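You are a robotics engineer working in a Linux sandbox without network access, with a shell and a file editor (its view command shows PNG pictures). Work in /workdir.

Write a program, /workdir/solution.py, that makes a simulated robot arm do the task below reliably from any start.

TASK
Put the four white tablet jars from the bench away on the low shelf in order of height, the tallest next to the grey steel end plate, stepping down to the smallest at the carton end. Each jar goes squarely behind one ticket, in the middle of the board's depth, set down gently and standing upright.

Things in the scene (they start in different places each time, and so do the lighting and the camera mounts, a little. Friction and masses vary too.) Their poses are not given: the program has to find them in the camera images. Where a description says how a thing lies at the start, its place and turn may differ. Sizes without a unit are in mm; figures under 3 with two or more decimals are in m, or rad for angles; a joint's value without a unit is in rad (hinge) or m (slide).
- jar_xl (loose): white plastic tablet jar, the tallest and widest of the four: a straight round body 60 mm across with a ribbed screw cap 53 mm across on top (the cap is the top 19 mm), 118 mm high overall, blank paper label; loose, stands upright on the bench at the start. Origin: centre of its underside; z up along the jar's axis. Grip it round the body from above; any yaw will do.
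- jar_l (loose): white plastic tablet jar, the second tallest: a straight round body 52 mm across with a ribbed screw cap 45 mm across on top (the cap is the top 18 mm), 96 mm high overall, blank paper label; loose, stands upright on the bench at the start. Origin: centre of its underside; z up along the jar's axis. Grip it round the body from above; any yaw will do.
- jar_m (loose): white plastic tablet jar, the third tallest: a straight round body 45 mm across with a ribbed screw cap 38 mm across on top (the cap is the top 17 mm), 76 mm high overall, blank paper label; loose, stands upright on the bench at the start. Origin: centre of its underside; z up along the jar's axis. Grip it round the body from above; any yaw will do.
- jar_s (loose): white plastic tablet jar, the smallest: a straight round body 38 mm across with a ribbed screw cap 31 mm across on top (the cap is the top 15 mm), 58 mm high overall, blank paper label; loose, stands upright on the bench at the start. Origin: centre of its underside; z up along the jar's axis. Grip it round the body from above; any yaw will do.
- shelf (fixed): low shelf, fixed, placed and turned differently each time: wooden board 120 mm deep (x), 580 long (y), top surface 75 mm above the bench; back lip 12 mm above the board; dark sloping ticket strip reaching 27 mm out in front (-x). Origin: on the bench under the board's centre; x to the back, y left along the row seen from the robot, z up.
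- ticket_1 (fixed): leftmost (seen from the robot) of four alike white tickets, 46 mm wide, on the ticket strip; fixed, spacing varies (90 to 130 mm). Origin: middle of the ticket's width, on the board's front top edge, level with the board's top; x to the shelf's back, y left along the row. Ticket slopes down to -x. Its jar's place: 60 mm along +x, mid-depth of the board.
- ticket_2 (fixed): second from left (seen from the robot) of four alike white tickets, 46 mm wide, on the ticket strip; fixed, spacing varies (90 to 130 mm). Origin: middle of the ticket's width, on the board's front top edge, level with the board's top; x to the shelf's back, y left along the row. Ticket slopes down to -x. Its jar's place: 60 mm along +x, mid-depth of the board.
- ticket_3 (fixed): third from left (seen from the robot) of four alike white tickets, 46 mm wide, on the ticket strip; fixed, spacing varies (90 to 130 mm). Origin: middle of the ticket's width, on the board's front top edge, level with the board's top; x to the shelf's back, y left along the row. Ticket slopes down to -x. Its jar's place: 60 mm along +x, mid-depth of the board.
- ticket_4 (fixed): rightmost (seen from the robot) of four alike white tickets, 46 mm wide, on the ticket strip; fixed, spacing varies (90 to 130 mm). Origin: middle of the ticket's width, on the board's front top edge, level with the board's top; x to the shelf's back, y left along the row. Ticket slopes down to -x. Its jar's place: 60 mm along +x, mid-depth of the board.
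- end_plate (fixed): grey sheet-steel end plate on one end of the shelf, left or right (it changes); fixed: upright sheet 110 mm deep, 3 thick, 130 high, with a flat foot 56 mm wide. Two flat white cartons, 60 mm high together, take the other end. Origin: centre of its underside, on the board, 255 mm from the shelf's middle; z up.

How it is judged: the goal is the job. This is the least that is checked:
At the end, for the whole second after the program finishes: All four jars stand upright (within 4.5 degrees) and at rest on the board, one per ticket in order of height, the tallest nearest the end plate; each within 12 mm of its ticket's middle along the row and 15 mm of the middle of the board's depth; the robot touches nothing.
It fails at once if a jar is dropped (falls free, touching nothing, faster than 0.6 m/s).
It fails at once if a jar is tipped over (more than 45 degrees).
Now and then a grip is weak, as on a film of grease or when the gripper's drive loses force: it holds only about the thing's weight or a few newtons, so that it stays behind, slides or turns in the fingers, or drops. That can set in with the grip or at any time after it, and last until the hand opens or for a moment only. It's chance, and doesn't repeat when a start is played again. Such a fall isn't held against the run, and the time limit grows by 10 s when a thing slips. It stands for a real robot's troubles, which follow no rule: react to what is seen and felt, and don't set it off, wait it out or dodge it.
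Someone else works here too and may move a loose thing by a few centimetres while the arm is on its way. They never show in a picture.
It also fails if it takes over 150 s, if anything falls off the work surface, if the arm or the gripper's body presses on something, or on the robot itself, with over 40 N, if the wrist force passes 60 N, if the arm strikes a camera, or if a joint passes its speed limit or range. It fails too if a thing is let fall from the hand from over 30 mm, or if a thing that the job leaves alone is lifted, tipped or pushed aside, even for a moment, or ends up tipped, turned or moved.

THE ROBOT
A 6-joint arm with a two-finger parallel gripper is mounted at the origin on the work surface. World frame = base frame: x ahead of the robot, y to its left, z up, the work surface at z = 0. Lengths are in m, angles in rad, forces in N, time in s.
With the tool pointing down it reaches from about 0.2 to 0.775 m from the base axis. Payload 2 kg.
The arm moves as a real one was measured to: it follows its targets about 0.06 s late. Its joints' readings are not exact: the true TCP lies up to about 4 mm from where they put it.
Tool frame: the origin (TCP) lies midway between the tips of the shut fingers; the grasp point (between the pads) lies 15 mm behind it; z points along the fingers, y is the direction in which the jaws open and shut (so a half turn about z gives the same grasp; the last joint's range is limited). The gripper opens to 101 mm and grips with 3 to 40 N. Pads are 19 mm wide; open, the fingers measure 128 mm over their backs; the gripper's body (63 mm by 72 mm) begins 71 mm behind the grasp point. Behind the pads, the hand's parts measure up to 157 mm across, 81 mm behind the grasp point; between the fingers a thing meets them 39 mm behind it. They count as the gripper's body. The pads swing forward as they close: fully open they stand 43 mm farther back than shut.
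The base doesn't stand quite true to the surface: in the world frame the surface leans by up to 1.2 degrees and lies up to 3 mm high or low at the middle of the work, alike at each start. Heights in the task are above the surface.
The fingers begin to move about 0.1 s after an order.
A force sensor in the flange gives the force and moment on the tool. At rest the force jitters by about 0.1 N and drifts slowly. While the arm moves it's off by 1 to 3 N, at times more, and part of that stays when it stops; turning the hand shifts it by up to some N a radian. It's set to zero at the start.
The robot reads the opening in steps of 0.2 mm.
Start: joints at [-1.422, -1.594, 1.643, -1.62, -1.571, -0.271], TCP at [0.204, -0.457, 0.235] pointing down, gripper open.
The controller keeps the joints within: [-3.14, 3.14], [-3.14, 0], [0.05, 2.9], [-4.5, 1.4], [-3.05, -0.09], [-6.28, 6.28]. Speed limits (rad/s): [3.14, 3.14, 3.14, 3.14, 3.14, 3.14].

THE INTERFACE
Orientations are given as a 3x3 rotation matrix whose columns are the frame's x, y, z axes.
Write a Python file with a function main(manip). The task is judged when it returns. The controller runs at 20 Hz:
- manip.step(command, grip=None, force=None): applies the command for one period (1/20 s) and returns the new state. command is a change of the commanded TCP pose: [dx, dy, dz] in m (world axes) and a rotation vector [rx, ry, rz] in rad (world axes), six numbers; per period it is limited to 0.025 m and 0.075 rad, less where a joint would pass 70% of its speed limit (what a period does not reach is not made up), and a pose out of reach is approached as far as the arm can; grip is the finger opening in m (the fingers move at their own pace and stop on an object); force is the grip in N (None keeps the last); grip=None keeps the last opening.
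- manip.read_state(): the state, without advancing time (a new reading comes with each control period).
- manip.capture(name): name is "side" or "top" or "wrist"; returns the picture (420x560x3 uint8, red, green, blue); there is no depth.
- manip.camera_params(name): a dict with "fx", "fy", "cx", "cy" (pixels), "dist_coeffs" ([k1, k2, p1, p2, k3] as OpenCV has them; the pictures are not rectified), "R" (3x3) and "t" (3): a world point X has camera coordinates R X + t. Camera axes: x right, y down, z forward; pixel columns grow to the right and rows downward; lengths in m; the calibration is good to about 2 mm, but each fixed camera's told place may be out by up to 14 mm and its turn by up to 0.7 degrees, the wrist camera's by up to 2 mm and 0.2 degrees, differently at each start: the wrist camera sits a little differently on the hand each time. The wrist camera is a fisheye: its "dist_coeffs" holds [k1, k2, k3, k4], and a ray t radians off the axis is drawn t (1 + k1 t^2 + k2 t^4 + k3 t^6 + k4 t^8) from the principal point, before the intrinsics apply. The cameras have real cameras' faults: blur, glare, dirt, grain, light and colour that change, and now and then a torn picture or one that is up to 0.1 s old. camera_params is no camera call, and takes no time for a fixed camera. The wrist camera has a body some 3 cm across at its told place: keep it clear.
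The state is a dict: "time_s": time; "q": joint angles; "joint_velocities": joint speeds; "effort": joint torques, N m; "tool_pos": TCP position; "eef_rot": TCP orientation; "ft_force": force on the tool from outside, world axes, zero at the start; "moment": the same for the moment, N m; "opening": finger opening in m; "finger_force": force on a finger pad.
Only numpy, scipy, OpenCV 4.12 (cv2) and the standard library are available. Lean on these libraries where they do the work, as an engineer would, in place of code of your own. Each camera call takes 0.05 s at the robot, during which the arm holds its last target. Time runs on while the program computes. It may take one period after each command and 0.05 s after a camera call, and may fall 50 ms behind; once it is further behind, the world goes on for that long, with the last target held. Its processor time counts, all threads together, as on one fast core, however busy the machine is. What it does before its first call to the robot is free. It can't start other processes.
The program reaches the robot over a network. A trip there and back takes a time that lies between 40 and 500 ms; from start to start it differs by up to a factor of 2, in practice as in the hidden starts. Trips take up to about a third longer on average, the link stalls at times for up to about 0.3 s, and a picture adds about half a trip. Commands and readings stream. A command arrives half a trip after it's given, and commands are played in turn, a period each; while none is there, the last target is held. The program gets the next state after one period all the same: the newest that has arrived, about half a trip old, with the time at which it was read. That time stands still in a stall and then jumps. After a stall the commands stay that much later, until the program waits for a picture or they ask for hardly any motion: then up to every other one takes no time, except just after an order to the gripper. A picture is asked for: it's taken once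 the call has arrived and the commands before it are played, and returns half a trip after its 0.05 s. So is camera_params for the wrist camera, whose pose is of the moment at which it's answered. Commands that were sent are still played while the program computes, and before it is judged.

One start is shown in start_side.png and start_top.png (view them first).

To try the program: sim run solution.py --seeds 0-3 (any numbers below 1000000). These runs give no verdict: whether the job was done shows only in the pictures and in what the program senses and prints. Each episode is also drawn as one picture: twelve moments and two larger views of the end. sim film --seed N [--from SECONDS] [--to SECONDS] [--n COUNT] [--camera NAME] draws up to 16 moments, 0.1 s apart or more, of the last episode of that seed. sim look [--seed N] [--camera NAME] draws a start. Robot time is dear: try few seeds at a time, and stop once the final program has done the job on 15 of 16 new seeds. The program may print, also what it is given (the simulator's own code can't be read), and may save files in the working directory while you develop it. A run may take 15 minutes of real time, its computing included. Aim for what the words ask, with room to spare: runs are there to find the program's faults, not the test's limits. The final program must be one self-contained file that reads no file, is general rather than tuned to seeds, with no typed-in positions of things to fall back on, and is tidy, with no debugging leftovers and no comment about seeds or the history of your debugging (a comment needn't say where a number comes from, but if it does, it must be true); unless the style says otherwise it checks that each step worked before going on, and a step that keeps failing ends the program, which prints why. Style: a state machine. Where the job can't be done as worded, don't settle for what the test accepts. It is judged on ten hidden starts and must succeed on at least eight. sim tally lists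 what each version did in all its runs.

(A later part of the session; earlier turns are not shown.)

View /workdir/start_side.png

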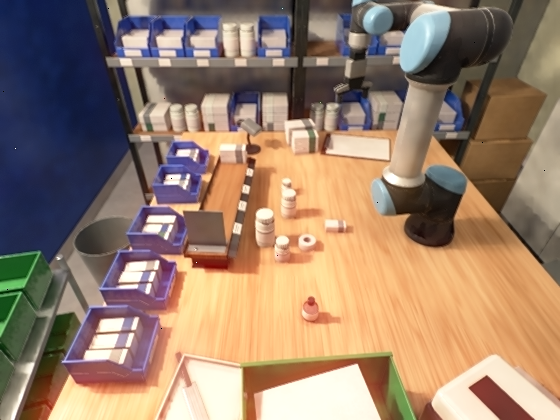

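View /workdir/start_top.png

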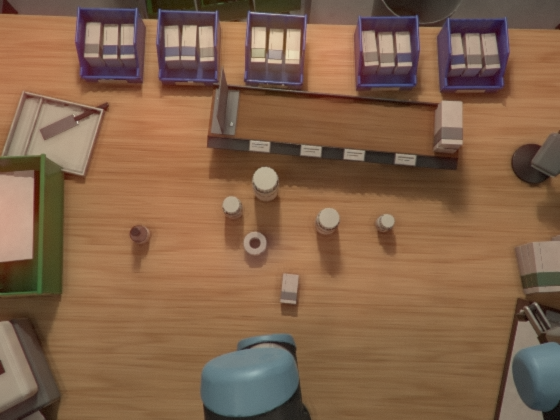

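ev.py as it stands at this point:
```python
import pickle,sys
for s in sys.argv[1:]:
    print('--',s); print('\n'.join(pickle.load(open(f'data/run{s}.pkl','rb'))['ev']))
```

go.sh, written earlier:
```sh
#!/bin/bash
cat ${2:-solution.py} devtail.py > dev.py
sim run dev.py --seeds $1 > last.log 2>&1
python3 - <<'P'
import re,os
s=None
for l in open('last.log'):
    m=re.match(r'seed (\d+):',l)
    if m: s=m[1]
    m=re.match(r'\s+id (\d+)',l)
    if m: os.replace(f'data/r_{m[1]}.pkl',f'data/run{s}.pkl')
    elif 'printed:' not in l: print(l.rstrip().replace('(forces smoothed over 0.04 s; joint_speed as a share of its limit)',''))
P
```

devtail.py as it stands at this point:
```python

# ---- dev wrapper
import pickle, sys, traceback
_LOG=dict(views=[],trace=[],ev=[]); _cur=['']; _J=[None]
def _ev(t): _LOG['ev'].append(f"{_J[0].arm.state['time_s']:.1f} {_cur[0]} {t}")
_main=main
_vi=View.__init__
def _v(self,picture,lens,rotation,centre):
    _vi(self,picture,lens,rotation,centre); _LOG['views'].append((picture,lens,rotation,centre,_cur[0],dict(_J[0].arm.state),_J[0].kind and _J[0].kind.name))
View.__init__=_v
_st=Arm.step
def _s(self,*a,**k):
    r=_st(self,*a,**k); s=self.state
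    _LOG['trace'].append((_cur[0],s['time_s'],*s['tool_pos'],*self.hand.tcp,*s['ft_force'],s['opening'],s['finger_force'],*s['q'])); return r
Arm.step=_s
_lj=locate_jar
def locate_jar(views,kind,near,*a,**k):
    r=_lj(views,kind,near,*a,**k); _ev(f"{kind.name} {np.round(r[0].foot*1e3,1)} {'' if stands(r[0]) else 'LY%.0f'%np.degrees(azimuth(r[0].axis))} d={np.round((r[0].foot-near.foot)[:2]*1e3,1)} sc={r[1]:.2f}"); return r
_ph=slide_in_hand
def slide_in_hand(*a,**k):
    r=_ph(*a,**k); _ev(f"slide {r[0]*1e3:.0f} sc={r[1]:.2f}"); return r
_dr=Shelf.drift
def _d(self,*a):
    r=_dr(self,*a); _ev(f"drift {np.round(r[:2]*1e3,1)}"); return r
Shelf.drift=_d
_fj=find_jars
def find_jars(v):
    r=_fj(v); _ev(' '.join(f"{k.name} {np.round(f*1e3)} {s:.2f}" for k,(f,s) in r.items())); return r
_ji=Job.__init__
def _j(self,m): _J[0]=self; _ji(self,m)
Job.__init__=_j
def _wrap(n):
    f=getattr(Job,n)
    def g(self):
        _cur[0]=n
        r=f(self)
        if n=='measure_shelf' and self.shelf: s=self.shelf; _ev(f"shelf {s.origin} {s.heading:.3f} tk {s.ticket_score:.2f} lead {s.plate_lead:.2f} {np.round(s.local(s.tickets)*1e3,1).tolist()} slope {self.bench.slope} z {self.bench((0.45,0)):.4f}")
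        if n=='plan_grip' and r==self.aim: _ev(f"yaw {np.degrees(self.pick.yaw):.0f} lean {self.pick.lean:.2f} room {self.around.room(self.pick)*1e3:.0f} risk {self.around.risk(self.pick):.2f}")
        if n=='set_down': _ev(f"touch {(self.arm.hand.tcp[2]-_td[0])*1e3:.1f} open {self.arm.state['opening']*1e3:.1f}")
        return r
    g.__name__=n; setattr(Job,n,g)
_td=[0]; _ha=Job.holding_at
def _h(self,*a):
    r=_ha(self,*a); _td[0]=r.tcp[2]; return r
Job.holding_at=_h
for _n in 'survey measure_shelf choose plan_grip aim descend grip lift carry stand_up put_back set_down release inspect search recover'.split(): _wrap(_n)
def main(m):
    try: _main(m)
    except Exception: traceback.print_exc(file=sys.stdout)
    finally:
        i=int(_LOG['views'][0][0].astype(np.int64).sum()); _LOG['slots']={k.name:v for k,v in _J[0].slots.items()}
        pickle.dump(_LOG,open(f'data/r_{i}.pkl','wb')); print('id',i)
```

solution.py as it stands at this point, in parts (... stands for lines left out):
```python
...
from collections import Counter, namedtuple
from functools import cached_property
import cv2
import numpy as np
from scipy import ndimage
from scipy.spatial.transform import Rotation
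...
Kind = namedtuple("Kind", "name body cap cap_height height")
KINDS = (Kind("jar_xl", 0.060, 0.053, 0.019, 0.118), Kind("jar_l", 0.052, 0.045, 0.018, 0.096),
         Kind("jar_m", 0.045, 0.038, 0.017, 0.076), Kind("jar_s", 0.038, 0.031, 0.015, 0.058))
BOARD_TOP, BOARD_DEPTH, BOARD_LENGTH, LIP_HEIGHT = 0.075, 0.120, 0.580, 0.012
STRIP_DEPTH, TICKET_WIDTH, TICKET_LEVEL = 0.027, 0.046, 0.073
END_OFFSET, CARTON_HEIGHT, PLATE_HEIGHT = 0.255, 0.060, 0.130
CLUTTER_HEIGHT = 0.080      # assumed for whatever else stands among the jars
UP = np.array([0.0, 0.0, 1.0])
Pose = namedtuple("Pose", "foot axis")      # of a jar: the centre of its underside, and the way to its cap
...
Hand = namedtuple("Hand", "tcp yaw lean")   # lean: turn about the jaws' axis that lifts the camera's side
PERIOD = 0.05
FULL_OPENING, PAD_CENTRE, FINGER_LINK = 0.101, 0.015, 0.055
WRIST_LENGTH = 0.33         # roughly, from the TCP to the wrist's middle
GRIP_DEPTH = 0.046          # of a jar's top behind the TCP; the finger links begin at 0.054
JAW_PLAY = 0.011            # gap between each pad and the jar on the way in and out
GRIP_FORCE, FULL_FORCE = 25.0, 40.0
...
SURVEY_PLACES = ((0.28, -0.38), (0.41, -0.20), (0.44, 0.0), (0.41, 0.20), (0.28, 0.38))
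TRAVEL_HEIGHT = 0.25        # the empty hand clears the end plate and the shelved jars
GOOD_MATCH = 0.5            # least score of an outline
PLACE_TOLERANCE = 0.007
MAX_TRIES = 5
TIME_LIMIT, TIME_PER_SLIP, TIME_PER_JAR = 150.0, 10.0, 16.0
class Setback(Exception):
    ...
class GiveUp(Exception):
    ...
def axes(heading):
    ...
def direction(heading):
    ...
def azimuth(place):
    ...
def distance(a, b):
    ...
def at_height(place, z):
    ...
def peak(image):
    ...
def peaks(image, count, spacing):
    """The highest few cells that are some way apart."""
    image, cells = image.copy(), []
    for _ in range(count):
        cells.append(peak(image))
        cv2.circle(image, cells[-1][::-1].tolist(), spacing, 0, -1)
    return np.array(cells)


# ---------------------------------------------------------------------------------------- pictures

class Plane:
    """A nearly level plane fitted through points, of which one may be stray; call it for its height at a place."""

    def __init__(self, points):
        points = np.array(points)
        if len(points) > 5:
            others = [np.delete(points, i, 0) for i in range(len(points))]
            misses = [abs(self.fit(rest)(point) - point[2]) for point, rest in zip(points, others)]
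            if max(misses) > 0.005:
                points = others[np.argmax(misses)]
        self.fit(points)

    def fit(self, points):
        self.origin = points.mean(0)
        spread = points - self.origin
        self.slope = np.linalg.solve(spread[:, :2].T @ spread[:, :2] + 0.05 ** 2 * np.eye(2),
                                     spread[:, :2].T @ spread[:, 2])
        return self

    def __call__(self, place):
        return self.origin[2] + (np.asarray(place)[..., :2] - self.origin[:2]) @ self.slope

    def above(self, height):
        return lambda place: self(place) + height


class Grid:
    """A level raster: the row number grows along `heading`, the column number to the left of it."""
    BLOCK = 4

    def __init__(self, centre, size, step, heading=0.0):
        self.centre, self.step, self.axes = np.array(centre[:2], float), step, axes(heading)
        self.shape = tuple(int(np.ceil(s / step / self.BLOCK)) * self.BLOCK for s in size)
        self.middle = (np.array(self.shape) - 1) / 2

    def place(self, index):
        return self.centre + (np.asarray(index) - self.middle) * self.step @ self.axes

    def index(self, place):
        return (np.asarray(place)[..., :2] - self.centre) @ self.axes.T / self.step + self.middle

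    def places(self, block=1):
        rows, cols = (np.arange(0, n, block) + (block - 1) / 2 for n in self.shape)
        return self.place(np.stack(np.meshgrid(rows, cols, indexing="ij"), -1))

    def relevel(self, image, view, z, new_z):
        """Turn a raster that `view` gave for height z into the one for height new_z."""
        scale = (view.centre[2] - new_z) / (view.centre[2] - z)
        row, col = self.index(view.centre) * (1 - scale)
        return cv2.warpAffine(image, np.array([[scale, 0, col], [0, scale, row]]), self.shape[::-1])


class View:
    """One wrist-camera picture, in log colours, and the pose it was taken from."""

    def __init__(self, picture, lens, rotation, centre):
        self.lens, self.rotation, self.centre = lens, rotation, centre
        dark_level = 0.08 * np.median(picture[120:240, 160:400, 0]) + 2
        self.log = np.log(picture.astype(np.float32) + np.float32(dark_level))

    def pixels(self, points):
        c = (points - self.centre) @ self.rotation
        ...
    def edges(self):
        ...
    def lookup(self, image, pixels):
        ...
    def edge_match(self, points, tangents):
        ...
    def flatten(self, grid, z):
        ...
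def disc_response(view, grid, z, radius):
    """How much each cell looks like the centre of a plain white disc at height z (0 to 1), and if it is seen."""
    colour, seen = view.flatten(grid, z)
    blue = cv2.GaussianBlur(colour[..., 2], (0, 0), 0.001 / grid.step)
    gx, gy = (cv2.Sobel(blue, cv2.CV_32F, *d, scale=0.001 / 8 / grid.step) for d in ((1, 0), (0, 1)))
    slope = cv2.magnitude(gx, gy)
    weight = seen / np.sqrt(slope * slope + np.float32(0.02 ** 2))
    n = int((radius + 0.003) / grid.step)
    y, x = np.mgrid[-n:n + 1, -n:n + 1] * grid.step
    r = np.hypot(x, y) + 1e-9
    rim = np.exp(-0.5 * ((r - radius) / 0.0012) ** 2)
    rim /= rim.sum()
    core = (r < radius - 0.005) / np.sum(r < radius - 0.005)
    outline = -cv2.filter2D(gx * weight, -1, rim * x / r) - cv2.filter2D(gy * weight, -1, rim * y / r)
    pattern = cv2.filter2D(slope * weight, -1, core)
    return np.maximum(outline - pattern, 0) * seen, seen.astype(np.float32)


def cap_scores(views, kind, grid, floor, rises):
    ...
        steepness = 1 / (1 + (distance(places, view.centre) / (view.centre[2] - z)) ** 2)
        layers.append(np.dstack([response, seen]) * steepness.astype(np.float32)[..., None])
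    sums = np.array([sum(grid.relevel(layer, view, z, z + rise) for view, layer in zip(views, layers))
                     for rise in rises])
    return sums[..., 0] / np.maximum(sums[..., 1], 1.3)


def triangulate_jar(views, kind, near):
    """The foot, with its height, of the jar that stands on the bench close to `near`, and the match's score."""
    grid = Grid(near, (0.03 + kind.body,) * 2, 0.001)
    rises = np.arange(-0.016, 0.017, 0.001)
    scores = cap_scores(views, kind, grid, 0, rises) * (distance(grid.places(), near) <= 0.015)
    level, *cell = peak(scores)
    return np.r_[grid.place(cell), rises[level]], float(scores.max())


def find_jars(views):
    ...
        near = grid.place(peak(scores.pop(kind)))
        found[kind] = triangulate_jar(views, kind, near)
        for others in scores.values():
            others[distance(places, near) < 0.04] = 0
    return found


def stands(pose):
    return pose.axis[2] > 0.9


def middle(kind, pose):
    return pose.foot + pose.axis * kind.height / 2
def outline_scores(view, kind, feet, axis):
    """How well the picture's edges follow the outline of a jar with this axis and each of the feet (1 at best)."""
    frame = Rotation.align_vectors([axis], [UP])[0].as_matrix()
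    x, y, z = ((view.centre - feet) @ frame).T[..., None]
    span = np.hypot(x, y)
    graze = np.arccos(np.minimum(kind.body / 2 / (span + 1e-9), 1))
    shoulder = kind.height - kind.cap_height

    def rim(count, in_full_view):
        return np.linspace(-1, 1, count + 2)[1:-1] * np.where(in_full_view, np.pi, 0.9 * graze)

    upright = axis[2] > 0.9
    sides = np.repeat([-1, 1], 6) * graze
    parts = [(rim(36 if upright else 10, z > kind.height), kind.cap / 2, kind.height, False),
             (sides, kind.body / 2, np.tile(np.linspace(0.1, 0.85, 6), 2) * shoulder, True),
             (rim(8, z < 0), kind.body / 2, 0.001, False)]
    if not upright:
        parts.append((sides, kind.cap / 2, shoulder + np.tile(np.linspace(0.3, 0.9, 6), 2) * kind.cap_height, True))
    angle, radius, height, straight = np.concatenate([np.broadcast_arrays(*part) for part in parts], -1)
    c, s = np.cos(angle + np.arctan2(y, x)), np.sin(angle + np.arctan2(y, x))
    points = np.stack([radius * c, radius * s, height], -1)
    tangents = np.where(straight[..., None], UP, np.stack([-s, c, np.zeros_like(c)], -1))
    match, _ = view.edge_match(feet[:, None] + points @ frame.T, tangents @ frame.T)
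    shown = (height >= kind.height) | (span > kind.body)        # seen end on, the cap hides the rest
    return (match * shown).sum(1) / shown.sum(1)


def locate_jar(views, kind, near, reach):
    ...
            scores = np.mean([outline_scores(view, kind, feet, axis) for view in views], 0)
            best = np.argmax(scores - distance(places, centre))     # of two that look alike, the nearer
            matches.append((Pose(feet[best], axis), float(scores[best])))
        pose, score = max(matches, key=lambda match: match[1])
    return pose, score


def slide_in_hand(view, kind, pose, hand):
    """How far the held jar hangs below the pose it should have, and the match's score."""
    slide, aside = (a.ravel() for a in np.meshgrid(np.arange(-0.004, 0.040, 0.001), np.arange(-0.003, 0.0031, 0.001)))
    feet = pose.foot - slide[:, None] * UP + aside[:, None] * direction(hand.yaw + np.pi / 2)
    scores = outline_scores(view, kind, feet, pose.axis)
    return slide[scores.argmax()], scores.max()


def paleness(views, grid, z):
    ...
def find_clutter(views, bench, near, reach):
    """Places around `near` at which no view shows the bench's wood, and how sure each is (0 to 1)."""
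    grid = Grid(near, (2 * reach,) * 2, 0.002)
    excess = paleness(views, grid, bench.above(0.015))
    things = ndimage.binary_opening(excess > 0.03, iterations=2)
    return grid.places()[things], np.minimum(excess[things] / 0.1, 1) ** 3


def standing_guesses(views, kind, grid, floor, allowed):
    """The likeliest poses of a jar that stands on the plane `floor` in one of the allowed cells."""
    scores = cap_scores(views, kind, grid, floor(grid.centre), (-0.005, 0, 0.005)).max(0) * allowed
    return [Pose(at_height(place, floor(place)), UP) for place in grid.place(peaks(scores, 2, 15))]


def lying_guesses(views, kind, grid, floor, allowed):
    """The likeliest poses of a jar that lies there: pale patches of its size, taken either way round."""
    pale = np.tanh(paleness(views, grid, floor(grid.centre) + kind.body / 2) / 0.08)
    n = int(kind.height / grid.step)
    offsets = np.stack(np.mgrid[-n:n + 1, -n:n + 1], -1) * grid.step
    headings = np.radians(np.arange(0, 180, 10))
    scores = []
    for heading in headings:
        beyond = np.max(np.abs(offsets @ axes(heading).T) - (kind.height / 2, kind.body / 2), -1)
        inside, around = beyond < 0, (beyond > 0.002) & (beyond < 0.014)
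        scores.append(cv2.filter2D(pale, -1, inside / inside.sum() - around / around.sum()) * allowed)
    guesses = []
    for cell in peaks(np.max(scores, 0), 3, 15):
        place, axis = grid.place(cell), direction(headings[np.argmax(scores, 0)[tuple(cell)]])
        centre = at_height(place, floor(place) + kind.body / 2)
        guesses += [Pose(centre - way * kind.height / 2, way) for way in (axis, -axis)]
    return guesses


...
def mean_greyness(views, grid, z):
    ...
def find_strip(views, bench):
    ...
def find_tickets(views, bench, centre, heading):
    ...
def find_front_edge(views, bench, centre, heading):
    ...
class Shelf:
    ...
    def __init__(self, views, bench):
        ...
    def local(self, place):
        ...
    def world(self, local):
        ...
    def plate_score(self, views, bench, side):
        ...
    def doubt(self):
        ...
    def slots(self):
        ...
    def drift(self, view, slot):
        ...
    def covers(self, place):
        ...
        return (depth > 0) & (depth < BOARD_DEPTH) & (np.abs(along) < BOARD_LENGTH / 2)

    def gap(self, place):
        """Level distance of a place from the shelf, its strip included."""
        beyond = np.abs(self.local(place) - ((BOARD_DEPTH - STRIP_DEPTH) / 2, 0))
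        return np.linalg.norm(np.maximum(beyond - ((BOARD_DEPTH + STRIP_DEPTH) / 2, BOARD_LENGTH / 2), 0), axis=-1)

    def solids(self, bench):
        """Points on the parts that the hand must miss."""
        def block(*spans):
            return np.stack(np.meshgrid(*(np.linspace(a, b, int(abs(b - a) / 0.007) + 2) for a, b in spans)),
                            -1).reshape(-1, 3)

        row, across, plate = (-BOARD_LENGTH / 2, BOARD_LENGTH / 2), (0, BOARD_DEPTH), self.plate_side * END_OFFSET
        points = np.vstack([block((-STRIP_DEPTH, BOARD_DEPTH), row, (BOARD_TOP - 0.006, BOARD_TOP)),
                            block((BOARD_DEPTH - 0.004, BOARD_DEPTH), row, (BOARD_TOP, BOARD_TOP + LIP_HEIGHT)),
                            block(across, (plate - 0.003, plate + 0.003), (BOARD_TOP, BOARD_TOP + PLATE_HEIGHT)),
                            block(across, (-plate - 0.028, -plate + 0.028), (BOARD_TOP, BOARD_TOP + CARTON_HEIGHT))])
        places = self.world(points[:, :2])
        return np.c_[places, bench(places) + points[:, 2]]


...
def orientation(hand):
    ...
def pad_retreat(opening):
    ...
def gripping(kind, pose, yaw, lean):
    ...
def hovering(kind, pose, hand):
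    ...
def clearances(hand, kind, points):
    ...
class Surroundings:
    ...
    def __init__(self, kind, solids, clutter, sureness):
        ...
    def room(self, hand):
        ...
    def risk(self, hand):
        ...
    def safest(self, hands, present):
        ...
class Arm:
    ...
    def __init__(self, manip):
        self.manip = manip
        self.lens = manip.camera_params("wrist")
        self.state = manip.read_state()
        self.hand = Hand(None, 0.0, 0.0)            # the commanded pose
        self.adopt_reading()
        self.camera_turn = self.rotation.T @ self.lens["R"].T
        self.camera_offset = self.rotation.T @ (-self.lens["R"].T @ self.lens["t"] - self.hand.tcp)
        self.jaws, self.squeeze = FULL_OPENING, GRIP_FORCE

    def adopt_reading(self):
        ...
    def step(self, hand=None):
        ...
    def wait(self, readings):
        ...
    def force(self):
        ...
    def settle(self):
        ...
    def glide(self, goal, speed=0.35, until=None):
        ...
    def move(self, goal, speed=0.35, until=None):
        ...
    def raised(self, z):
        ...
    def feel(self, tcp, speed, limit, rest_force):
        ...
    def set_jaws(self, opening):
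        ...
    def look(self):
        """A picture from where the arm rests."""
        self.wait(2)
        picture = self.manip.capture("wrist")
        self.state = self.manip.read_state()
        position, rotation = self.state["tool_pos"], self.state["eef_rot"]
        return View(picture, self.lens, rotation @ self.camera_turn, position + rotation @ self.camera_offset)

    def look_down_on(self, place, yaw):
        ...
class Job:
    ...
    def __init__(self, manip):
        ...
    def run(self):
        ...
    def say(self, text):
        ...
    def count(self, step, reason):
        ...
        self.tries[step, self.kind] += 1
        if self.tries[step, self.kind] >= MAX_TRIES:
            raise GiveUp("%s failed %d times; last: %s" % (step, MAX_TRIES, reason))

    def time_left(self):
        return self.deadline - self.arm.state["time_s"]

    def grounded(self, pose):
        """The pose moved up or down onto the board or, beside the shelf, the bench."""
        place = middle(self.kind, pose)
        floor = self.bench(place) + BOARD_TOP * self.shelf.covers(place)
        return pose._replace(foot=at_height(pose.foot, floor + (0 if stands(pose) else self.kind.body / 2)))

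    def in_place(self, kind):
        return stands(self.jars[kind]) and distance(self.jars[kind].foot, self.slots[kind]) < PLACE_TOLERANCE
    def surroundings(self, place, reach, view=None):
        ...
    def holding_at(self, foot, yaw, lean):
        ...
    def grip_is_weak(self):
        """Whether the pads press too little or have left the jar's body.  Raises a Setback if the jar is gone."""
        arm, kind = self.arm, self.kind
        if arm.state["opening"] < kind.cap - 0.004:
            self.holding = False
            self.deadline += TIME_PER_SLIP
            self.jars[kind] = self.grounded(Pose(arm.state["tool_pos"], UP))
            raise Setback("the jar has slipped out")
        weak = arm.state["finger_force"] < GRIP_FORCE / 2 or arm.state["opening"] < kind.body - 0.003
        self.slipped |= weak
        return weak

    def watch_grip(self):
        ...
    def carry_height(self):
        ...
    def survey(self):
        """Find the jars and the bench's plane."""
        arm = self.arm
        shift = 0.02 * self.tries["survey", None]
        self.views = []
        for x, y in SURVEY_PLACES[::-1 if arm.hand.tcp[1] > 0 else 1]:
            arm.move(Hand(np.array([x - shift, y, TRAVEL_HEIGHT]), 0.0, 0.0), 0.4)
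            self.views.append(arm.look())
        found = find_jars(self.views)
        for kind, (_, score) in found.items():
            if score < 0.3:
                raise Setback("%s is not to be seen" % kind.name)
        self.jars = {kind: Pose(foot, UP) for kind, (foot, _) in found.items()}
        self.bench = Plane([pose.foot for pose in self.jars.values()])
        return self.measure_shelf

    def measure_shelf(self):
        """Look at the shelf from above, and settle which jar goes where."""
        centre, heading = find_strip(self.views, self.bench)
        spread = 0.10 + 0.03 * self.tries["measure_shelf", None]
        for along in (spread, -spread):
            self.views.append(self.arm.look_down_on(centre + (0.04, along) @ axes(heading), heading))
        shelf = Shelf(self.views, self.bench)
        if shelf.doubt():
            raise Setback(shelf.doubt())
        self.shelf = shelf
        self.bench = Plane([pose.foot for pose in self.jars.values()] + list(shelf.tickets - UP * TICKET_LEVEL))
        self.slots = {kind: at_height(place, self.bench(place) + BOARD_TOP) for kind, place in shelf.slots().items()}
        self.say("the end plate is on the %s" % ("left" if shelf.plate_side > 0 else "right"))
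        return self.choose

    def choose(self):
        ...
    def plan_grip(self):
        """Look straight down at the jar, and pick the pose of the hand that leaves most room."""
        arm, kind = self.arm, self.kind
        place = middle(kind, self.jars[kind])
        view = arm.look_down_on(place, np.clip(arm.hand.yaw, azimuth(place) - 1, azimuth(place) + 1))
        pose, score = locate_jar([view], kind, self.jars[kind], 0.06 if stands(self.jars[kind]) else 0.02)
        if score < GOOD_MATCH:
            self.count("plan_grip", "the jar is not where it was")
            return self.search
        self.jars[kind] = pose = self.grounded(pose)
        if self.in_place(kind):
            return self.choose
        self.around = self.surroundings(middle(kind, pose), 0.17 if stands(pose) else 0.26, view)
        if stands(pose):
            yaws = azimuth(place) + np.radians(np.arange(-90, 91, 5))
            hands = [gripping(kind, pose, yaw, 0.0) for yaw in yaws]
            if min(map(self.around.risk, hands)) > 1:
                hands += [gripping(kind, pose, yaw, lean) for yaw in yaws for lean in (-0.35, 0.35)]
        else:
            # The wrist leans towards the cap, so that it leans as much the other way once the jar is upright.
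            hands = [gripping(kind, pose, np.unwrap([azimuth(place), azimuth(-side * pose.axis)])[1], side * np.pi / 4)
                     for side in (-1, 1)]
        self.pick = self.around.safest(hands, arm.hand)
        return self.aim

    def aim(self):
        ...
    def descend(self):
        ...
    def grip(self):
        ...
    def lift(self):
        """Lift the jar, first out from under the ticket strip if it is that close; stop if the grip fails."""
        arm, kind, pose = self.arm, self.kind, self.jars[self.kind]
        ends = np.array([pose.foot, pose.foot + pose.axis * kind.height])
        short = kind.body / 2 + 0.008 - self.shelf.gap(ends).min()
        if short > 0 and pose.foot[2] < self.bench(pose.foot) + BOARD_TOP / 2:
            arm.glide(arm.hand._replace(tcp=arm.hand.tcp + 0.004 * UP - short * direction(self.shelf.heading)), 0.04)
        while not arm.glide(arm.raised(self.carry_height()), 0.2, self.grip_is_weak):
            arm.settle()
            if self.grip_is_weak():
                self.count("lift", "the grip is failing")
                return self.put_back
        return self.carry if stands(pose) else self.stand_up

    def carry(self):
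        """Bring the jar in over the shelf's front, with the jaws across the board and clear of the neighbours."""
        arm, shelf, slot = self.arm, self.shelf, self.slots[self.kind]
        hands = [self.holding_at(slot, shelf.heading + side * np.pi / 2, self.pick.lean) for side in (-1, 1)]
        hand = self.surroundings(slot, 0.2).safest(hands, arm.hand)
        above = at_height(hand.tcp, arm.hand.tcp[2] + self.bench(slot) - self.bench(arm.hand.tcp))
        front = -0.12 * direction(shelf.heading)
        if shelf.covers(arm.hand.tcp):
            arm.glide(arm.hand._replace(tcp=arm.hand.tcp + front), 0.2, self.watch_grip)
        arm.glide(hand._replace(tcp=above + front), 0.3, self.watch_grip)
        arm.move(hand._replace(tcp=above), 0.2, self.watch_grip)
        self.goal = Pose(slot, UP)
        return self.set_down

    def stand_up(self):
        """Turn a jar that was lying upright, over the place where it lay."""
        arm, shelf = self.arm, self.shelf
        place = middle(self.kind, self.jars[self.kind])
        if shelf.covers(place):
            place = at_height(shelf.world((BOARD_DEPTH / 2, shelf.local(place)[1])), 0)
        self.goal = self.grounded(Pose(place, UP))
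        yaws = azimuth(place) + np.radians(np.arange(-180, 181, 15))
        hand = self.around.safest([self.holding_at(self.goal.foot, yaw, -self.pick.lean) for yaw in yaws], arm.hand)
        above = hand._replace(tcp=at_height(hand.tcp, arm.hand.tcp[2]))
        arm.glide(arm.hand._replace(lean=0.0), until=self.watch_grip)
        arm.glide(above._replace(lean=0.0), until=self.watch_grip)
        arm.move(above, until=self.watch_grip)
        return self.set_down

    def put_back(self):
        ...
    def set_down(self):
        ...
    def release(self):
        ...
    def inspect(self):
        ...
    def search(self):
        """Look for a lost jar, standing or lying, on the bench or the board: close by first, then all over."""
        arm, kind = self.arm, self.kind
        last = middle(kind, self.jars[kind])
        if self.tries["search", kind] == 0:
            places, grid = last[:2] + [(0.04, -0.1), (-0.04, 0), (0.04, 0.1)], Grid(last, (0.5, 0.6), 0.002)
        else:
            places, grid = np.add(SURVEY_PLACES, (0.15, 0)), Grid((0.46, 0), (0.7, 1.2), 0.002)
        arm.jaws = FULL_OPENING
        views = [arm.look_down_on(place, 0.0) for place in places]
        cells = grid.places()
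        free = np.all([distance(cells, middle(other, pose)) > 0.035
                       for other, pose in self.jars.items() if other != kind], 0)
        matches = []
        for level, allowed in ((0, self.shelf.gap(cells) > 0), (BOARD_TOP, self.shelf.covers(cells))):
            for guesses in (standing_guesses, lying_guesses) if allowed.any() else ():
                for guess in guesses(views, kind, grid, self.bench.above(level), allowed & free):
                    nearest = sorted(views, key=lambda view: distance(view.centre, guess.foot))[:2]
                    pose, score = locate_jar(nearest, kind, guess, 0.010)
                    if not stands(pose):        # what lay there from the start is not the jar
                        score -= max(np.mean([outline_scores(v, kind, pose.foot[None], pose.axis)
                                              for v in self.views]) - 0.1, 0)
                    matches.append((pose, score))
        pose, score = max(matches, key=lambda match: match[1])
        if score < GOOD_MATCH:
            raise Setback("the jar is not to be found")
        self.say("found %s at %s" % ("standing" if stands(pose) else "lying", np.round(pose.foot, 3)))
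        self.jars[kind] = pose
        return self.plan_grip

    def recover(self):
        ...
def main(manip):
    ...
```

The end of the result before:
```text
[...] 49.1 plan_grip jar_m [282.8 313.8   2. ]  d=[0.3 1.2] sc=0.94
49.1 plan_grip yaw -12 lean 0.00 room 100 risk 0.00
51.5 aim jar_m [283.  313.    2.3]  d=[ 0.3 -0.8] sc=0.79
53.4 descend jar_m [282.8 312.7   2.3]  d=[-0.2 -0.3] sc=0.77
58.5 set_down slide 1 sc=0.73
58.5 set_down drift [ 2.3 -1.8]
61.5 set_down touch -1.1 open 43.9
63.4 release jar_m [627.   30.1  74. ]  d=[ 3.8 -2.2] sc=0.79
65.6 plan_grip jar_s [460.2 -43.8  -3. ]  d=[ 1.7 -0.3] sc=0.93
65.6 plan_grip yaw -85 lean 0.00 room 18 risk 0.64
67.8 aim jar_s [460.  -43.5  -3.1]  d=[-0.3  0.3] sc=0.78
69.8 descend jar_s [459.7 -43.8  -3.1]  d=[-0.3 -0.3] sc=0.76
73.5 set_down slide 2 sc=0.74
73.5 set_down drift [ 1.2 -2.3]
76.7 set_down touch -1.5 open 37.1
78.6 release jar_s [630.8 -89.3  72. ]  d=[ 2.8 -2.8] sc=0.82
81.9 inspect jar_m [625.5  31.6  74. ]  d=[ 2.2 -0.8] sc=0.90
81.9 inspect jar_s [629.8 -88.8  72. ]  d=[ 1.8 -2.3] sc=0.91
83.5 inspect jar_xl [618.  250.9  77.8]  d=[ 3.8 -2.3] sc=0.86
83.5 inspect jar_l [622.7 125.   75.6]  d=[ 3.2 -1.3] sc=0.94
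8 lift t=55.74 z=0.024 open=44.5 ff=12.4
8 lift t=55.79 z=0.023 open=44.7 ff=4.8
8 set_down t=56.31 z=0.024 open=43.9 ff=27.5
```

```bash
cd /workdir; python3 - <<'E'
from solution import *
import pickle
L=pickle.load(open('data/run25.pkl','rb'))['views']; T=[]
for i in (1,2,3,16,17,22):
    v=View(*L[i][:4]); g=Grid((0.57,-0.028),(.14,.14),.0004,np.pi); c=np.exp(v.flatten(g,0.056)[0]); c=np.clip(c/np.median(c)*130,0,255)[...,::-1].astype(np.uint8).copy(); T.append(c); print(v.centre)
V=[View(*l[:4]) for l in L[:5]]; J=find_jars(V); b=Plane([J[k][0] for k in KINDS[:3]]); S=Shelf(V,b); print(S.origin,S.heading,S.gap(np.array([.57,-.028])))
cv2.imwrite('m.png',np.vstack([np.hstack(T[:3]),np.hstack(T[3:])]))
E
```

View /workdir/m.png

```text
[ 0.50361513 -0.1862424   0.42344302]
[0.53360613 0.01374441 0.42342721]
[0.50361241 0.21375099 0.42343964]
[0.44361738 0.21374113 0.42343098]
[0.47361405 0.01375829 0.42342717]
[0.4536202  0.01374637 0.4234369 ]
[0.60990301 0.12674584] -0.023777800076984327 0.009212557813319908
```

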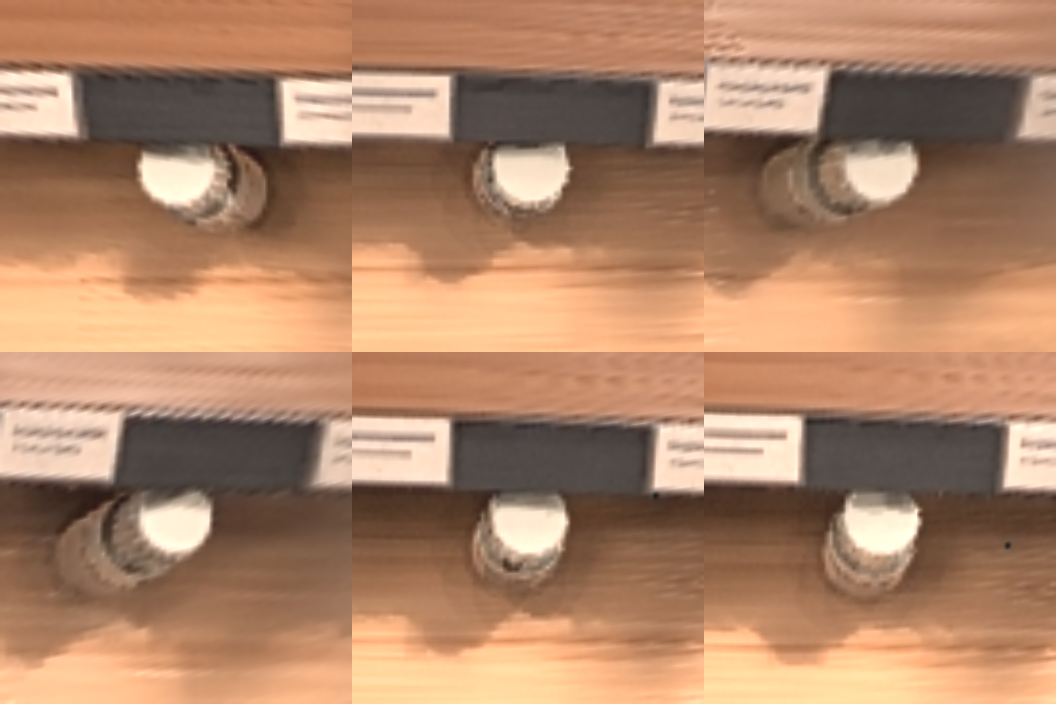

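```bash
cd /workdir; python3 - <<'E'
s=open('solution.py').read()
def cut(s,a,b,new):
    i=s.index(a); j=s.index(b,i) if b else len(s); return s[:i]+new+s[j:]
def rep(a,b):
    global s
    assert s.count(a)==1,(a,s.count(a)); s=s.replace(a,b)
rep("np.maximum(outline - pattern, 0)","np.maximum(outline - 0.3 * pattern, 0)")
s=cut(s,'def triangulate_jar','def stands','')
s=cut(s,'def standing_guesses','def lying_guesses','''def standing_guesses(views, kind, grid, floor, allowed):
    """The likeliest poses of a jar that stands on the plane `floor` in one of the allowed cells."""
    scores = cap_scores(views, kind, grid, floor(grid.centre), (-0.005, 0, 0.005)).max(0) * allowed
    return [Pose(at_height(place, floor(place)), UP) for place in grid.place(peaks(scores, 4, 15))]


''')
rep('''def slide_in_hand''','''def nearest(views, place, count):
    return sorted(views, key=lambda view: distance(view.centre, place))[:count]


def find_jars(views):
    """Foot and score of each jar on the bench, whose height is not yet known.

    Discs at the right height propose places, the outline judges them, and the clearest match claims its place first.
    """
    grid = Grid((0.39, 0), (0.54, 1.16), 0.002)
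    shifts = np.stack(np.meshgrid(*[np.arange(-0.003, 0.0031, 0.001)] * 3), -1).reshape(-1, 3)
    rises = np.arange(-0.015, 0.016, 0.003)
    matches = []
    for kind in KINDS:
        discs = cap_scores(views, kind, grid, 0, rises)
        for row, col in peaks(discs.max(0), 6, 15):
            feet = at_height(grid.place((row, col)), rises[discs[:, row, col].argmax()]) + shifts
            scores = np.mean([outline_scores(view, kind, feet, UP) for view in nearest(views, feet[0], 3)], 0)
            matches.append((scores.max(), kind, feet[scores.argmax()]))
    found = {}
    for score, kind, foot in sorted(matches, key=lambda match: -match[0]):
        if kind not in found and all(distance(foot, taken) > 0.04 for taken, _ in found.values()):
            found[kind] = foot, score
    return found


def slide_in_hand''')
rep('''                    nearest = sorted(views, key=lambda view: distance(view.centre, guess.foot))[:2]
                    pose, score = locate_jar(nearest, kind, guess, 0.010)''','''                    pose, score = locate_jar(nearest(views, guess.foot, 2), kind, guess, 0.010)''')
rep('''    match, _ = view.edge_match(feet[:, None] + points @ frame.T, tangents @ frame.T)
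    shown = (height >= kind.height) | (span > kind.body)        # seen end on, the cap hides the rest
    return (match * shown).sum(1) / shown.sum(1)''','''    points = feet[:, None] + points @ frame.T
    match, _ = view.edge_match(points, tangents @ frame.T)
    outer = (height >= kind.height) | (span > kind.body)        # seen end on, the cap hides the rest
    shown = outer & ~view.shelf.hides(points, view.centre) if view.shelf else outer
    return (match * shown).sum(1) / np.maximum(shown.sum(1), 0.7 * outer.sum(1))''')
rep('''    """One wrist-camera picture, in log colours, and the pose it was taken from."""

    def __init__(self, picture, lens, rotation, centre):
        self.lens, self.rotation, self.centre = lens, rotation, centre''','''    """One wrist-camera picture, in log colours, the pose it was taken from, and the shelf if that is known."""

    def __init__(self, picture, lens, rotation, centre, shelf=None):
        self.lens, self.rotation, self.centre, self.shelf = lens, rotation, centre, shelf''')
rep('''    def solids(self, bench):''','''    def hides(self, points, eye):
        """Which points the board or the strip hides from an eye above."""
        below = self.tickets[:, 2].mean() - 0.006 - points[..., 2]
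        crossing = points + (eye - points) * (below / (eye[2] - points[..., 2]))[..., None]
        return (below > 0.005) & (self.gap(crossing) < 0.001)

    def solids(self, bench):''')
rep("row, (BOARD_TOP - 0.006, BOARD_TOP)),","row, (BOARD_TOP - 0.010, BOARD_TOP)),")
rep('''position + rotation @ self.camera_offset)
''','''position + rotation @ self.camera_offset,
                    self.shelf)
''')
rep('''        self.jaws, self.squeeze = FULL_OPENING, GRIP_FORCE
''','''        self.jaws, self.squeeze = FULL_OPENING, GRIP_FORCE
        self.shelf = None                           # once known, pictures allow for what it hides
''')
rep("        self.shelf = shelf\n        self.bench","        self.shelf = self.arm.shelf = shelf\n        self.bench")
rep("for lean in (-0.35, 0.35)]","for lean in (-0.3, 0.3, 0.55)]")
rep('''        hands = [self.holding_at(slot, shelf.heading + side * np.pi / 2, self.pick.lean) for side in (-1, 1)]''','''        turns = (-np.pi / 2, np.pi / 2) + ((0,) if self.pick.lean > 0 else ())
        hands = [self.holding_at(slot, shelf.heading + turn, self.pick.lean) for turn in turns]''')
rep("short = kind.body / 2 + 0.008 -","short = kind.body / 2 + 0.005 -")
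rep("arm.hand.tcp + 0.004 * UP","arm.hand.tcp + 0.003 * UP")
rep('''        for kind, (_, score) in found.items():
            if score < 0.3:
''','''        for kind in KINDS:
            if kind not in found or found[kind][1] < 0.3:
''')
open('solution.py','w').write(s)
d=open('devtail.py').read()
d=d.replace("def _v(self,picture,lens,rotation,centre):\n    _vi(self,picture,lens,rotation,centre)","def _v(self,picture,lens,rotation,centre,sh=None):\n    _vi(self,picture,lens,rotation,centre,sh)")
open('devtail.py','w').write(d)
E
cat > t12.py <<'E'
import solution
from solution import *
import pickle,time,glob,sys
def show(n,V):
    t=time.process_time(); J=find_jars(V); t=time.process_time()-t
    o=''
    for k in KINDS:
        f,s=J[k]
        # runner-up away from all found jars
        grid=Grid((0.39,0),(0.54,1.16),0.002); rises=np.arange(-0.015,0.016,0.003); d=cap_scores(V,k,grid,0,rises); sh=np.stack(np.meshgrid(*[np.arange(-0.003, 0.0031, 0.001)] * 3), -1).reshape(-1, 3)
        alt=0; rank=-1
        for i,(r,c) in enumerate(peaks(d.max(0),6,15)):
            p=at_height(grid.place((r,c)),rises[d[:,r,c].argmax()])
            if distance(p,f)<0.01: rank=i
            elif all(distance(p,g)>0.04 for kk,(g,_) in J.items() if kk!=k): alt=max(alt,np.mean([outline_scores(v,k,p+sh,UP) for v in nearest(V,p,3)],0).max())
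        o+=f'{np.round(f*1e3).astype(int)} {s:.2f}/{alt:.2f} r{rank} | '
    print(n,o,round(t,2))
for f in sys.argv[1:]:
    L=[l for l in pickle.load(open(f'data/run{f}.pkl','rb'))['views'] if l[4]=='survey'][:5]
    show(f,[View(*l[:4]) for l in L])
E
python3 t12.py 2 3 4 5 6 7 8 9 10 11 25 42
```

```text
2 [441 100  -1] 0.78/0.28 r0 | [ 401 -238   -6] 0.80/0.30 r0 | [393 346   2] 0.85/0.27 r0 | [558 -59  -3] 0.87/0.33 r0 |  1.26
3 [297 355 -11] 0.62/0.57 r0 | [ 493 -434  -11] 0.84/0.36 r0 | [433 202   3] 0.87/0.18 r0 | [488 -61  -2] 0.86/0.28 r0 |  1.02
4 [ 513 -251   -8] 0.88/0.22 r0 | [519 329   1] 0.89/0.24 r0 | [ 486 -437  -13] 0.83/0.34 r0 | [498  14  -2] 0.86/0.31 r0 |  0.98
5 [ 346 -290   -7] 0.80/0.24 r0 | [ 438 -106   -4] 0.89/0.30 r0 | [369 249   2] 0.83/0.25 r0 | [470 145   0] 0.87/0.37 r0 |  1.33
6 [ 442 -306   -7] 0.83/0.35 r0 | [497 -27   0] 0.81/0.22 r0 | [332 402   5] 0.72/0.30 r0 | [ 440 -220   -4] 0.78/0.32 r0 |  1.34
7 [ 401 -393   -9] 0.83/0.36 r0 | [ 407 -177   -4] 0.85/0.37 r0 | [475 -55  -2] 0.88/0.32 r0 | [442 118   0] 0.87/0.35 r0 |  1.01
8 [ 389 -331   -9] 0.78/0.40 r0 | [ 391 -166   -4] 0.77/0.30 r0 | [ 346 -408   -5] 0.63/0.30 r0 | [451  46  -1] 0.73/0.28 r0 |  1.13
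9 [455 238   3] 0.79/0.35 r0 | [ 427 -238   -5] 0.86/0.24 r0 | [330 262   2] 0.81/0.16 r0 | [ 360 -320   -8] 0.79/0.36 r0 |  1.07
10 [ 472 -243   -7] 0.88/0.40 r0 | [353 264   2] 0.83/0.33 r0 | [ 468 -113   -4] 0.86/0.21 r0 | [541  73  -2] 0.85/0.32 r0 |  1.1
11 [ 474 -247   -5] 0.86/0.28 r0 | [ 453 -115   -3] 0.87/0.30 r0 | [476 307   0] 0.89/0.35 r0 | [364 306   0] 0.85/0.31 r0 |  0.97
25 [ 396 -407   -9] 0.87/0.22 r0 | [ 468 -138   -3] 0.85/0.33 r0 | [482 365   4] 0.86/0.30 r0 | [572 -28  -3] 0.66/0.34 r0 |  1.11
42 [474 129   0] 0.85/0.29 r0 | [360 325   3] 0.80/0.28 r0 | [282 312   1] 0.74/0.31 r0 | [459 -44  -2] 0.84/0.42 r0 |  1.2
```

```bash
cd /workdir; python3 - <<'E'
s=open('solution.py').read()
def cut(s,a,b,new):
    i=s.index(a); j=s.index(b,i) if b else len(s); return s[:i]+new+s[j:]
def rep(a,b):
    global s
    assert s.count(a)==1,(a,s.count(a)); s=s.replace(a,b)
s=cut(s,'''        points = np.array(points)
        if len''','    def __call__','''        points = np.array(points)
        if self.fit(points) > 0.004 ** 2:
            self.fit(min((np.delete(points, i, 0) for i in range(len(points))), key=self.fit))

    def fit(self, points):
        """Least squares with a slight pull towards level; returns the sum of squares."""
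        self.origin = points.mean(0)
        spread = np.vstack([points - self.origin, 0.05 * np.eye(2, 3)])
        self.slope, squares, _, _ = np.linalg.lstsq(spread[:, :2], spread[:, 2], rcond=None)
        return squares[0]

''')
s=cut(s,'''        shelf = Shelf(self.views, self.bench)
        if''','''        self.slots = {kind: at_h''','''        tickets, _ = find_tickets(self.views, self.bench, centre, heading)
        bench = Plane([pose.foot for pose in self.jars.values()] + list(tickets - UP * TICKET_LEVEL))
        shelf = Shelf(self.views, bench)
        if shelf.doubt():
            raise Setback(shelf.doubt())
        self.bench, self.shelf, self.arm.shelf = bench, shelf, shelf
        self.jars = {kind: self.grounded(kind, pose) for kind, pose in self.jars.items()}
''')
rep('''    def grounded(self, pose):
        """The pose moved up or down onto the board or, beside the shelf, the bench."""
        place = middle(self.kind, pose)''','''    def grounded(self, kind, pose):
        """The pose moved up or down onto the board or, beside the shelf, the bench."""
        place = middle(kind, pose)''')
rep("(0 if stands(pose) else self.kind.body / 2)))","(0 if stands(pose) else kind.body / 2)))")
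rep('self.grounded(Pose(arm.state["tool_pos"], UP))','self.grounded(kind, Pose(arm.state["tool_pos"], UP))')
rep("pose = self.grounded(pose)","pose = self.grounded(kind, pose)")
rep("self.grounded(Pose(place, UP))","self.grounded(self.kind, Pose(place, UP))")
open('solution.py','w').write(s)
E
cat > droptail.py <<'E'

_wg=Job.watch_grip; _dn=[0,None]
def _watch(self):
    if _dn[1] is None:
        h=int(abs(self.slots[KINDS[0]][1])*1e5); _dn[1]=(KINDS[WHICH if WHICH>=0 else h%4],WHEN)
    if self.kind==_dn[1][0]:
        _dn[0]+=1
        if _dn[0]==_dn[1][1]: self.arm.jaws=self.kind.body+0.004; print('DROP',self.kind.name,self.arm.hand.tcp)
        if _dn[0]==_dn[1][1]+6: self.arm.jaws=self.kind.cap-0.008
    _wg(self)
Job.watch_grip=_watch
E
mk(){ (cat solution.py; echo "WHICH,WHEN=$1,$2"; cat droptail.py) > drop.py; }
./go.sh 25 | grep -v drawn; mk 0 18; ./go.sh 4 drop.py| grep -v drawn; mk 2 18; ./go.sh 9 drop.py| grep -v drawn;  python3 ev.py 25 | tail -16; python3 ev.py 4 9
```

```text
seed 25: ran (31.1 s, 2.38 s of it while the program computed)
  peaks : {'wrist_N': 4.3, 'joint_speed': 0.33}
      12.4 s  measure_shelf: the end plate is not clear
      15.9 s  measure_shelf: the end plate is not clear
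      19.9 s  measure_shelf: the end plate is not clear
      24.3 s  measure_shelf: the end plate is not clear
      29.4 s  measure_shelf: the end plate is not clear
    Giving up: measure_shelf failed 5 times; last: the end plate is not clear
1 run
seed 4: ran (127.41 s, 2.59 s of it while the program computed)
  peaks : {'wrist_N': 18.85, 'joint_speed': 0.52}
      12.6 s  the end plate is on the right
    DROP jar_xl [ 0.52666731 -0.17659523  0.20157298]
      21.5 s  jar_xl: carry: the jar has slipped out
      24.4 s  jar_xl: plan_grip: the jar is not where it was
      29.3 s  jar_xl: found lying at [ 0.451 -0.156  0.023]
      52.8 s  jar_xl: release: the jar is down, but not yet in its place
      69.1 s  jar_xl: set down 2.5 mm from its place
      85.7 s  jar_l: set down 0.7 mm from its place
     103.9 s  jar_m: set down 1.6 mm from its place
     121.1 s  jar_s: set down 0.7 mm from its place
    All four jars stand in their places.
1 run
seed 9: ran (87.36 s, 2.63 s of it while the program computed)
  peaks : {'wrist_N': 10.78, 'joint_speed': 0.49}; upsets: ['jar_xl was moved 22 mm at 15.6 s']
      12.0 s  the end plate is on the right
      16.4 s  jar_xl: aim: the jar has been moved
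      32.7 s  jar_xl: set down 1.0 mm from its place
      47.0 s  jar_l: set down 1.1 mm from its place
    DROP jar_m [0.45369367 0.11478388 0.15092331]
      59.3 s  jar_m: carry: the jar has slipped out
      65.5 s  jar_m: aim: the jar is not in front of the fingers
      70.4 s  jar_m: aim: the jar has been moved
      75.9 s  jar_m: aim: the jar has been moved
      80.8 s  jar_m: aim: the jar has been moved
      86.0 s  jar_m: aim: the jar has been moved
    Giving up: aim failed 5 times; last: the jar has been moved
1 run
-- 25
7.9 survey jar_xl [ 396. -407.   -9.] 0.87 jar_m [482. 365.   4.] 0.86 jar_l [ 468. -138.   -3.] 0.85 jar_s [572. -28.  -3.] 0.66
-- 4
8.0 survey jar_xl [ 512. -251.   -7.] 0.89 jar_l [519. 329.   1.] 0.89 jar_s [499.  14.  -3.] 0.89 jar_m [ 486. -436.  -12.] 0.88
12.6 measure_shelf shelf [0.6178201  0.06366636] -0.081 tk 0.61 lead -0.84 [[-14.6, -149.5], [-13.9, -49.5], [-13.1, 67.5], [-12.5, 166.5]] slope [0.005227   0.01641957] z -0.0041
14.5 plan_grip jar_xl [ 510.8 -251.3   -7.9]  d=[-1.2 -0.3] sc=0.97
14.5 plan_grip yaw -6 lean 0.00 room 35 risk 0.00
16.6 aim jar_xl [ 511.5 -252.    -7.9]  d=[ 0.8 -0.8] sc=0.87
18.3 descend jar_xl [ 511.3 -252.8   -7.9]  d=[-0.2 -0.8] sc=0.77
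24.4 plan_grip jar_xl [ 489.5 -145.4   -5.5]  d=[-49.7 -31.3] sc=0.41
29.3 search jar_xl [ 435.  -161.9   -6.8]  d=[-1.2 -4.8] sc=0.30
29.3 search jar_xl [ 450.  -180.9   -7.1]  d=[-2.3  2.3] sc=0.23
29.3 search jar_xl [ 334.  -144.9   -7.2]  d=[3.7 4.3] sc=0.10
29.3 search jar_xl [ 410.  -171.4   -7.1]  d=[ 1.7 -2.3] sc=0.27
29.3 search jar_xl [ 339.2 -201.9   22.7] LY22 d=[-3.6 -2.6] sc=0.65
29.3 search jar_xl [ 450.7 -156.4   22.7] LY-158 d=[-2.9  2.6] sc=0.84
29.3 search jar_xl [ 324.2 -207.4   22.3] LY22 d=[11.4  1.9] sc=0.53
29.3 search jar_xl [ 433.4 -160.6   22.3] LY-156 d=[9.8 8.4] sc=0.33
29.3 search jar_xl [ 362.4 -190.7   23. ] LY18 d=[-8.4 -3.4] sc=0.47
29.3 search jar_xl [ 472.4 -150.7   23. ] LY-160 d=[-9.2 -3.7] sc=0.65
29.3 search jar_xl [704.5 -72.4  71.1]  d=[-1.8 -3.3] sc=0.04
29.3 search jar_xl [ 633.  -104.9   70.1]  d=[-1.2  0.3] sc=0.16
29.3 search jar_xl [ 702.5 -137.4   69.7]  d=[-1.8 11.8] sc=0.10
29.3 search jar_xl [ 625.5 -163.9   69.2]  d=[-8.8 -0.8] sc=0.16
29.3 search jar_xl [ 590.3 -185.    98.8] LY-6 d=[-11.    8.1] sc=0.28
29.3 search jar_xl [ 718.7 -201.3   98.8] LY174 d=[-0.5 -8.1] sc=0.27
29.3 search jar_xl [ 691.9 -194.7   98.8] LY172 d=[5.6 0.7] sc=0.31
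29.3 search jar_xl [ 574.4 -176.2   98.8] LY-10 d=[ 4.2 -1.3] sc=0.43
29.3 search jar_xl [ 666.4 -185.9   98.7] LY178 d=[10.1  5.5] sc=0.10
29.3 search jar_xl [ 549.1 -174.1   98.7] LY-8 d=[ 8.9 -3.2] sc=0.28
31.5 plan_grip jar_xl [ 451.5 -155.7   22.7] LY-158 d=[0.8 0.8] sc=0.93
31.5 plan_grip yaw 22 lean 0.79 room 100 risk 0.00
34.8 aim jar_xl [ 454.7 -157.9   22.7] LY-158 d=[ 3.2 -2.3] sc=0.84
37.5 descend jar_xl [ 454.5 -158.7   22.7] LY-158 d=[-0.3 -0.8] sc=0.82
44.9 set_down slide 0 sc=0.55
44.9 set_down drift [-0. -0.]
50.7 set_down touch 1.7 open 58.9
52.8 release jar_xl [ 395.7 -179.2   -7.3]  d=[-4.3  0.8] sc=0.78
55.5 plan_grip jar_xl [ 401.5 -182.9   -7.3]  d=[ 5.7 -3.8] sc=0.96
55.5 plan_grip yaw -39 lean 0.00 room 100 risk 0.00
57.6 aim jar_xl [ 400.7 -183.7   -7.4]  d=[-0.8 -0.8] sc=0.83
59.3 descend jar_xl [ 401.  -183.4   -7.4]  d=[0.3 0.3] sc=0.70
63.7 set_down slide 3 sc=0.82
63.7 set_down drift [ 0.8 -1.2]
67.5 set_down touch -1.9 open 58.9
69.1 release jar_xl [666.9 -93.9  70.5]  d=[ 1.2 -3.8] sc=0.88
72.2 plan_grip jar_l [519.2 327.8   1.6]  d=[ 0.2 -1.2] sc=0.94
72.2 plan_grip yaw -23 lean 0.00 room 65 risk 0.00
74.3 aim jar_l [520.5 327.    1.6]  d=[ 1.2 -0.8] sc=0.79
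76.2 descend jar_l [521.2 326.8   1.6]  d=[ 0.8 -0.2] sc=0.81
80.9 set_down slide 3 sc=0.81
80.9 set_down drift [ 2.8 -2.3]
84.1 set_down touch -0.1 open 51.3
85.7 release jar_l [675.9   6.8  72.2]  d=[ 2.2 -2.8] sc=0.89
88.5 plan_grip jar_m [ 484.8 -434.8  -11.1]  d=[-1.2  1.2] sc=0.96
88.5 plan_grip yaw -97 lean 0.00 room 100 risk 0.00
90.6 aim jar_m [ 484.5 -434.   -11.1]  d=[-0.3  0.8] sc=0.86
92.5 descend jar_m [ 484.8 -434.2  -11.1]  d=[ 0.3 -0.3] sc=0.84
98.5 set_down slide 1 sc=0.79
98.5 set_down drift [ 3.3 -1.8]
102.1 set_down touch -4.3 open 44.1
103.9 release jar_m [685.8 122.9  74.2]  d=[ 2.8 -3.3] sc=0.86
106.1 plan_grip jar_s [499.2  15.2  -3.6]  d=[0.3 1.3] sc=0.96
106.1 plan_grip yaw -3 lean 0.00 room 33 risk 0.04
108.9 aim jar_s [499.5  13.   -3.6]  d=[ 0.2 -2.2] sc=0.78
110.8 descend jar_s [500.2  12.8  -3.6]  d=[ 0.7 -0.3] sc=0.76
116.0 set_down slide 2 sc=0.71
116.0 set_down drift [ 5.2 -1.8]
119.3 set_down touch -2.6 open 37.1
121.1 release jar_s [696.8 223.5  75.8]  d=[ 5.8 -1.3] sc=0.90
124.4 inspect jar_m [685.3 122.9  74.2]  d=[ 2.2 -3.3] sc=0.91
124.4 inspect jar_s [693.8 226.   75.8]  d=[2.8 1.3] sc=0.87
126.0 inspect jar_xl [666.9 -93.9  70.5]  d=[ 1.2 -3.8] sc=0.88
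126.0 inspect jar_l [673.9   7.8  72.2]  d=[ 0.2 -1.7] sc=0.85
-- 9
7.3 survey jar_xl [455. 238.   2.] 0.86 jar_l [ 427. -238.   -4.] 0.85 jar_s [ 362. -319.   -6.] 0.82 jar_m [331. 262.   3.] 0.81
12.0 measure_shelf shelf [0.5633017  0.01316748] 0.052 tk 0.61 lead -0.75 [[-13.5, -154.5], [-13.5, -62.5], [-13.5, 46.5], [-13.5, 173.5]] slope [0.00145096 0.01430397] z -0.0009
14.1 plan_grip jar_xl [454.8 239.3   2.5]  d=[-0.3  1.3] sc=0.95
14.1 plan_grip yaw -37 lean 0.00 room 27 risk 0.11
16.4 aim jar_xl [436.5 227.5   2.5]  d=[-18.3 -11.8] sc=0.79
19.1 plan_grip jar_xl [435.7 228.2   2.5]  d=[-0.8  0.8] sc=0.94
19.1 plan_grip yaw -2 lean 0.00 room 74 risk 0.31
21.3 aim jar_xl [436.5 226.5   2.3]  d=[ 0.8 -1.8] sc=0.77
22.8 descend jar_xl [436.8 226.8   2.3]  d=[0.3 0.3] sc=0.66
27.9 set_down slide 3 sc=0.75
27.9 set_down drift [ 0.2 -0.8]
31.3 set_down touch 0.9 open 58.7
32.7 release jar_xl [ 631.6 -139.7   72.4]  d=[ 0.2 -1.8] sc=0.72
34.6 plan_grip jar_l [ 425.8 -236.3   -4.4]  d=[-1.2  1.8] sc=0.94
34.6 plan_grip yaw -84 lean 0.00 room 50 risk 0.01
36.7 aim jar_l [ 425.5 -237.5   -4.3]  d=[-0.3 -1.3] sc=0.70
38.4 descend jar_l [ 425.8 -237.8   -4.3]  d=[ 0.3 -0.3] sc=0.69
42.4 set_down slide 2 sc=0.73
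42.4 set_down drift [ 0.8 -0.8]
45.5 set_down touch -1.1 open 50.9
47.0 release jar_l [626.2 -47.4  73.7]  d=[-0.2 -1.3] sc=0.79
50.0 plan_grip jar_m [330.8 263.8   2.7]  d=[-0.3  1.7] sc=0.93
50.0 plan_grip yaw 108 lean 0.00 room 100 risk 0.22
54.2 aim jar_m [334.  262.5   2.7]  d=[ 3.2 -1.2] sc=0.78
56.0 descend jar_m [334.2 262.8   2.7]  d=[0.3 0.3] sc=0.82
62.6 plan_grip jar_m [504.3  34.6  -0. ]  d=[  2.8 -21.8] sc=0.66
62.6 plan_grip yaw 1 lean 0.00 room 13 risk 1.20
65.5 aim jar_m [ 5.235e+02  3.440e+01 -3.000e-01]  d=[19.2 -0.3] sc=0.35
68.2 plan_grip jar_m [ 5.045e+02  3.240e+01 -3.000e-01]  d=[ 0.2 -2.3] sc=0.66
68.2 plan_grip yaw 4 lean 0.00 room 14 risk 1.03
70.4 aim jar_m [ 4.583e+02  1.210e+01 -4.000e-01]  d=[-46.2 -20.2] sc=0.45
73.1 plan_grip jar_m [ 4.235e+02  9.400e+00 -4.000e-01]  d=[-34.8  -2.7] sc=0.69
73.1 plan_grip yaw 57 lean -0.30 room 47 risk 7.78
75.9 aim jar_m [437.3  37.6  -0.8]  d=[13.7 28.3] sc=0.57
78.5 plan_grip jar_m [418.   13.4  -0.8]  d=[-19.3 -24.2] sc=0.59
78.5 plan_grip yaw 80 lean -0.30 room 51 risk 2.65
80.8 aim jar_m [420.8  43.6  -0.8]  d=[ 2.8 30.2] sc=0.56
83.5 plan_grip jar_m [420.5   0.9  -0.8]  d=[ -0.3 -42.8] sc=0.68
83.5 plan_grip yaw 26 lean -0.30 room 58 risk 5.14
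86.0 aim jar_m [451.3  21.1  -0.9]  d=[30.8 20.2] sc=0.61
```

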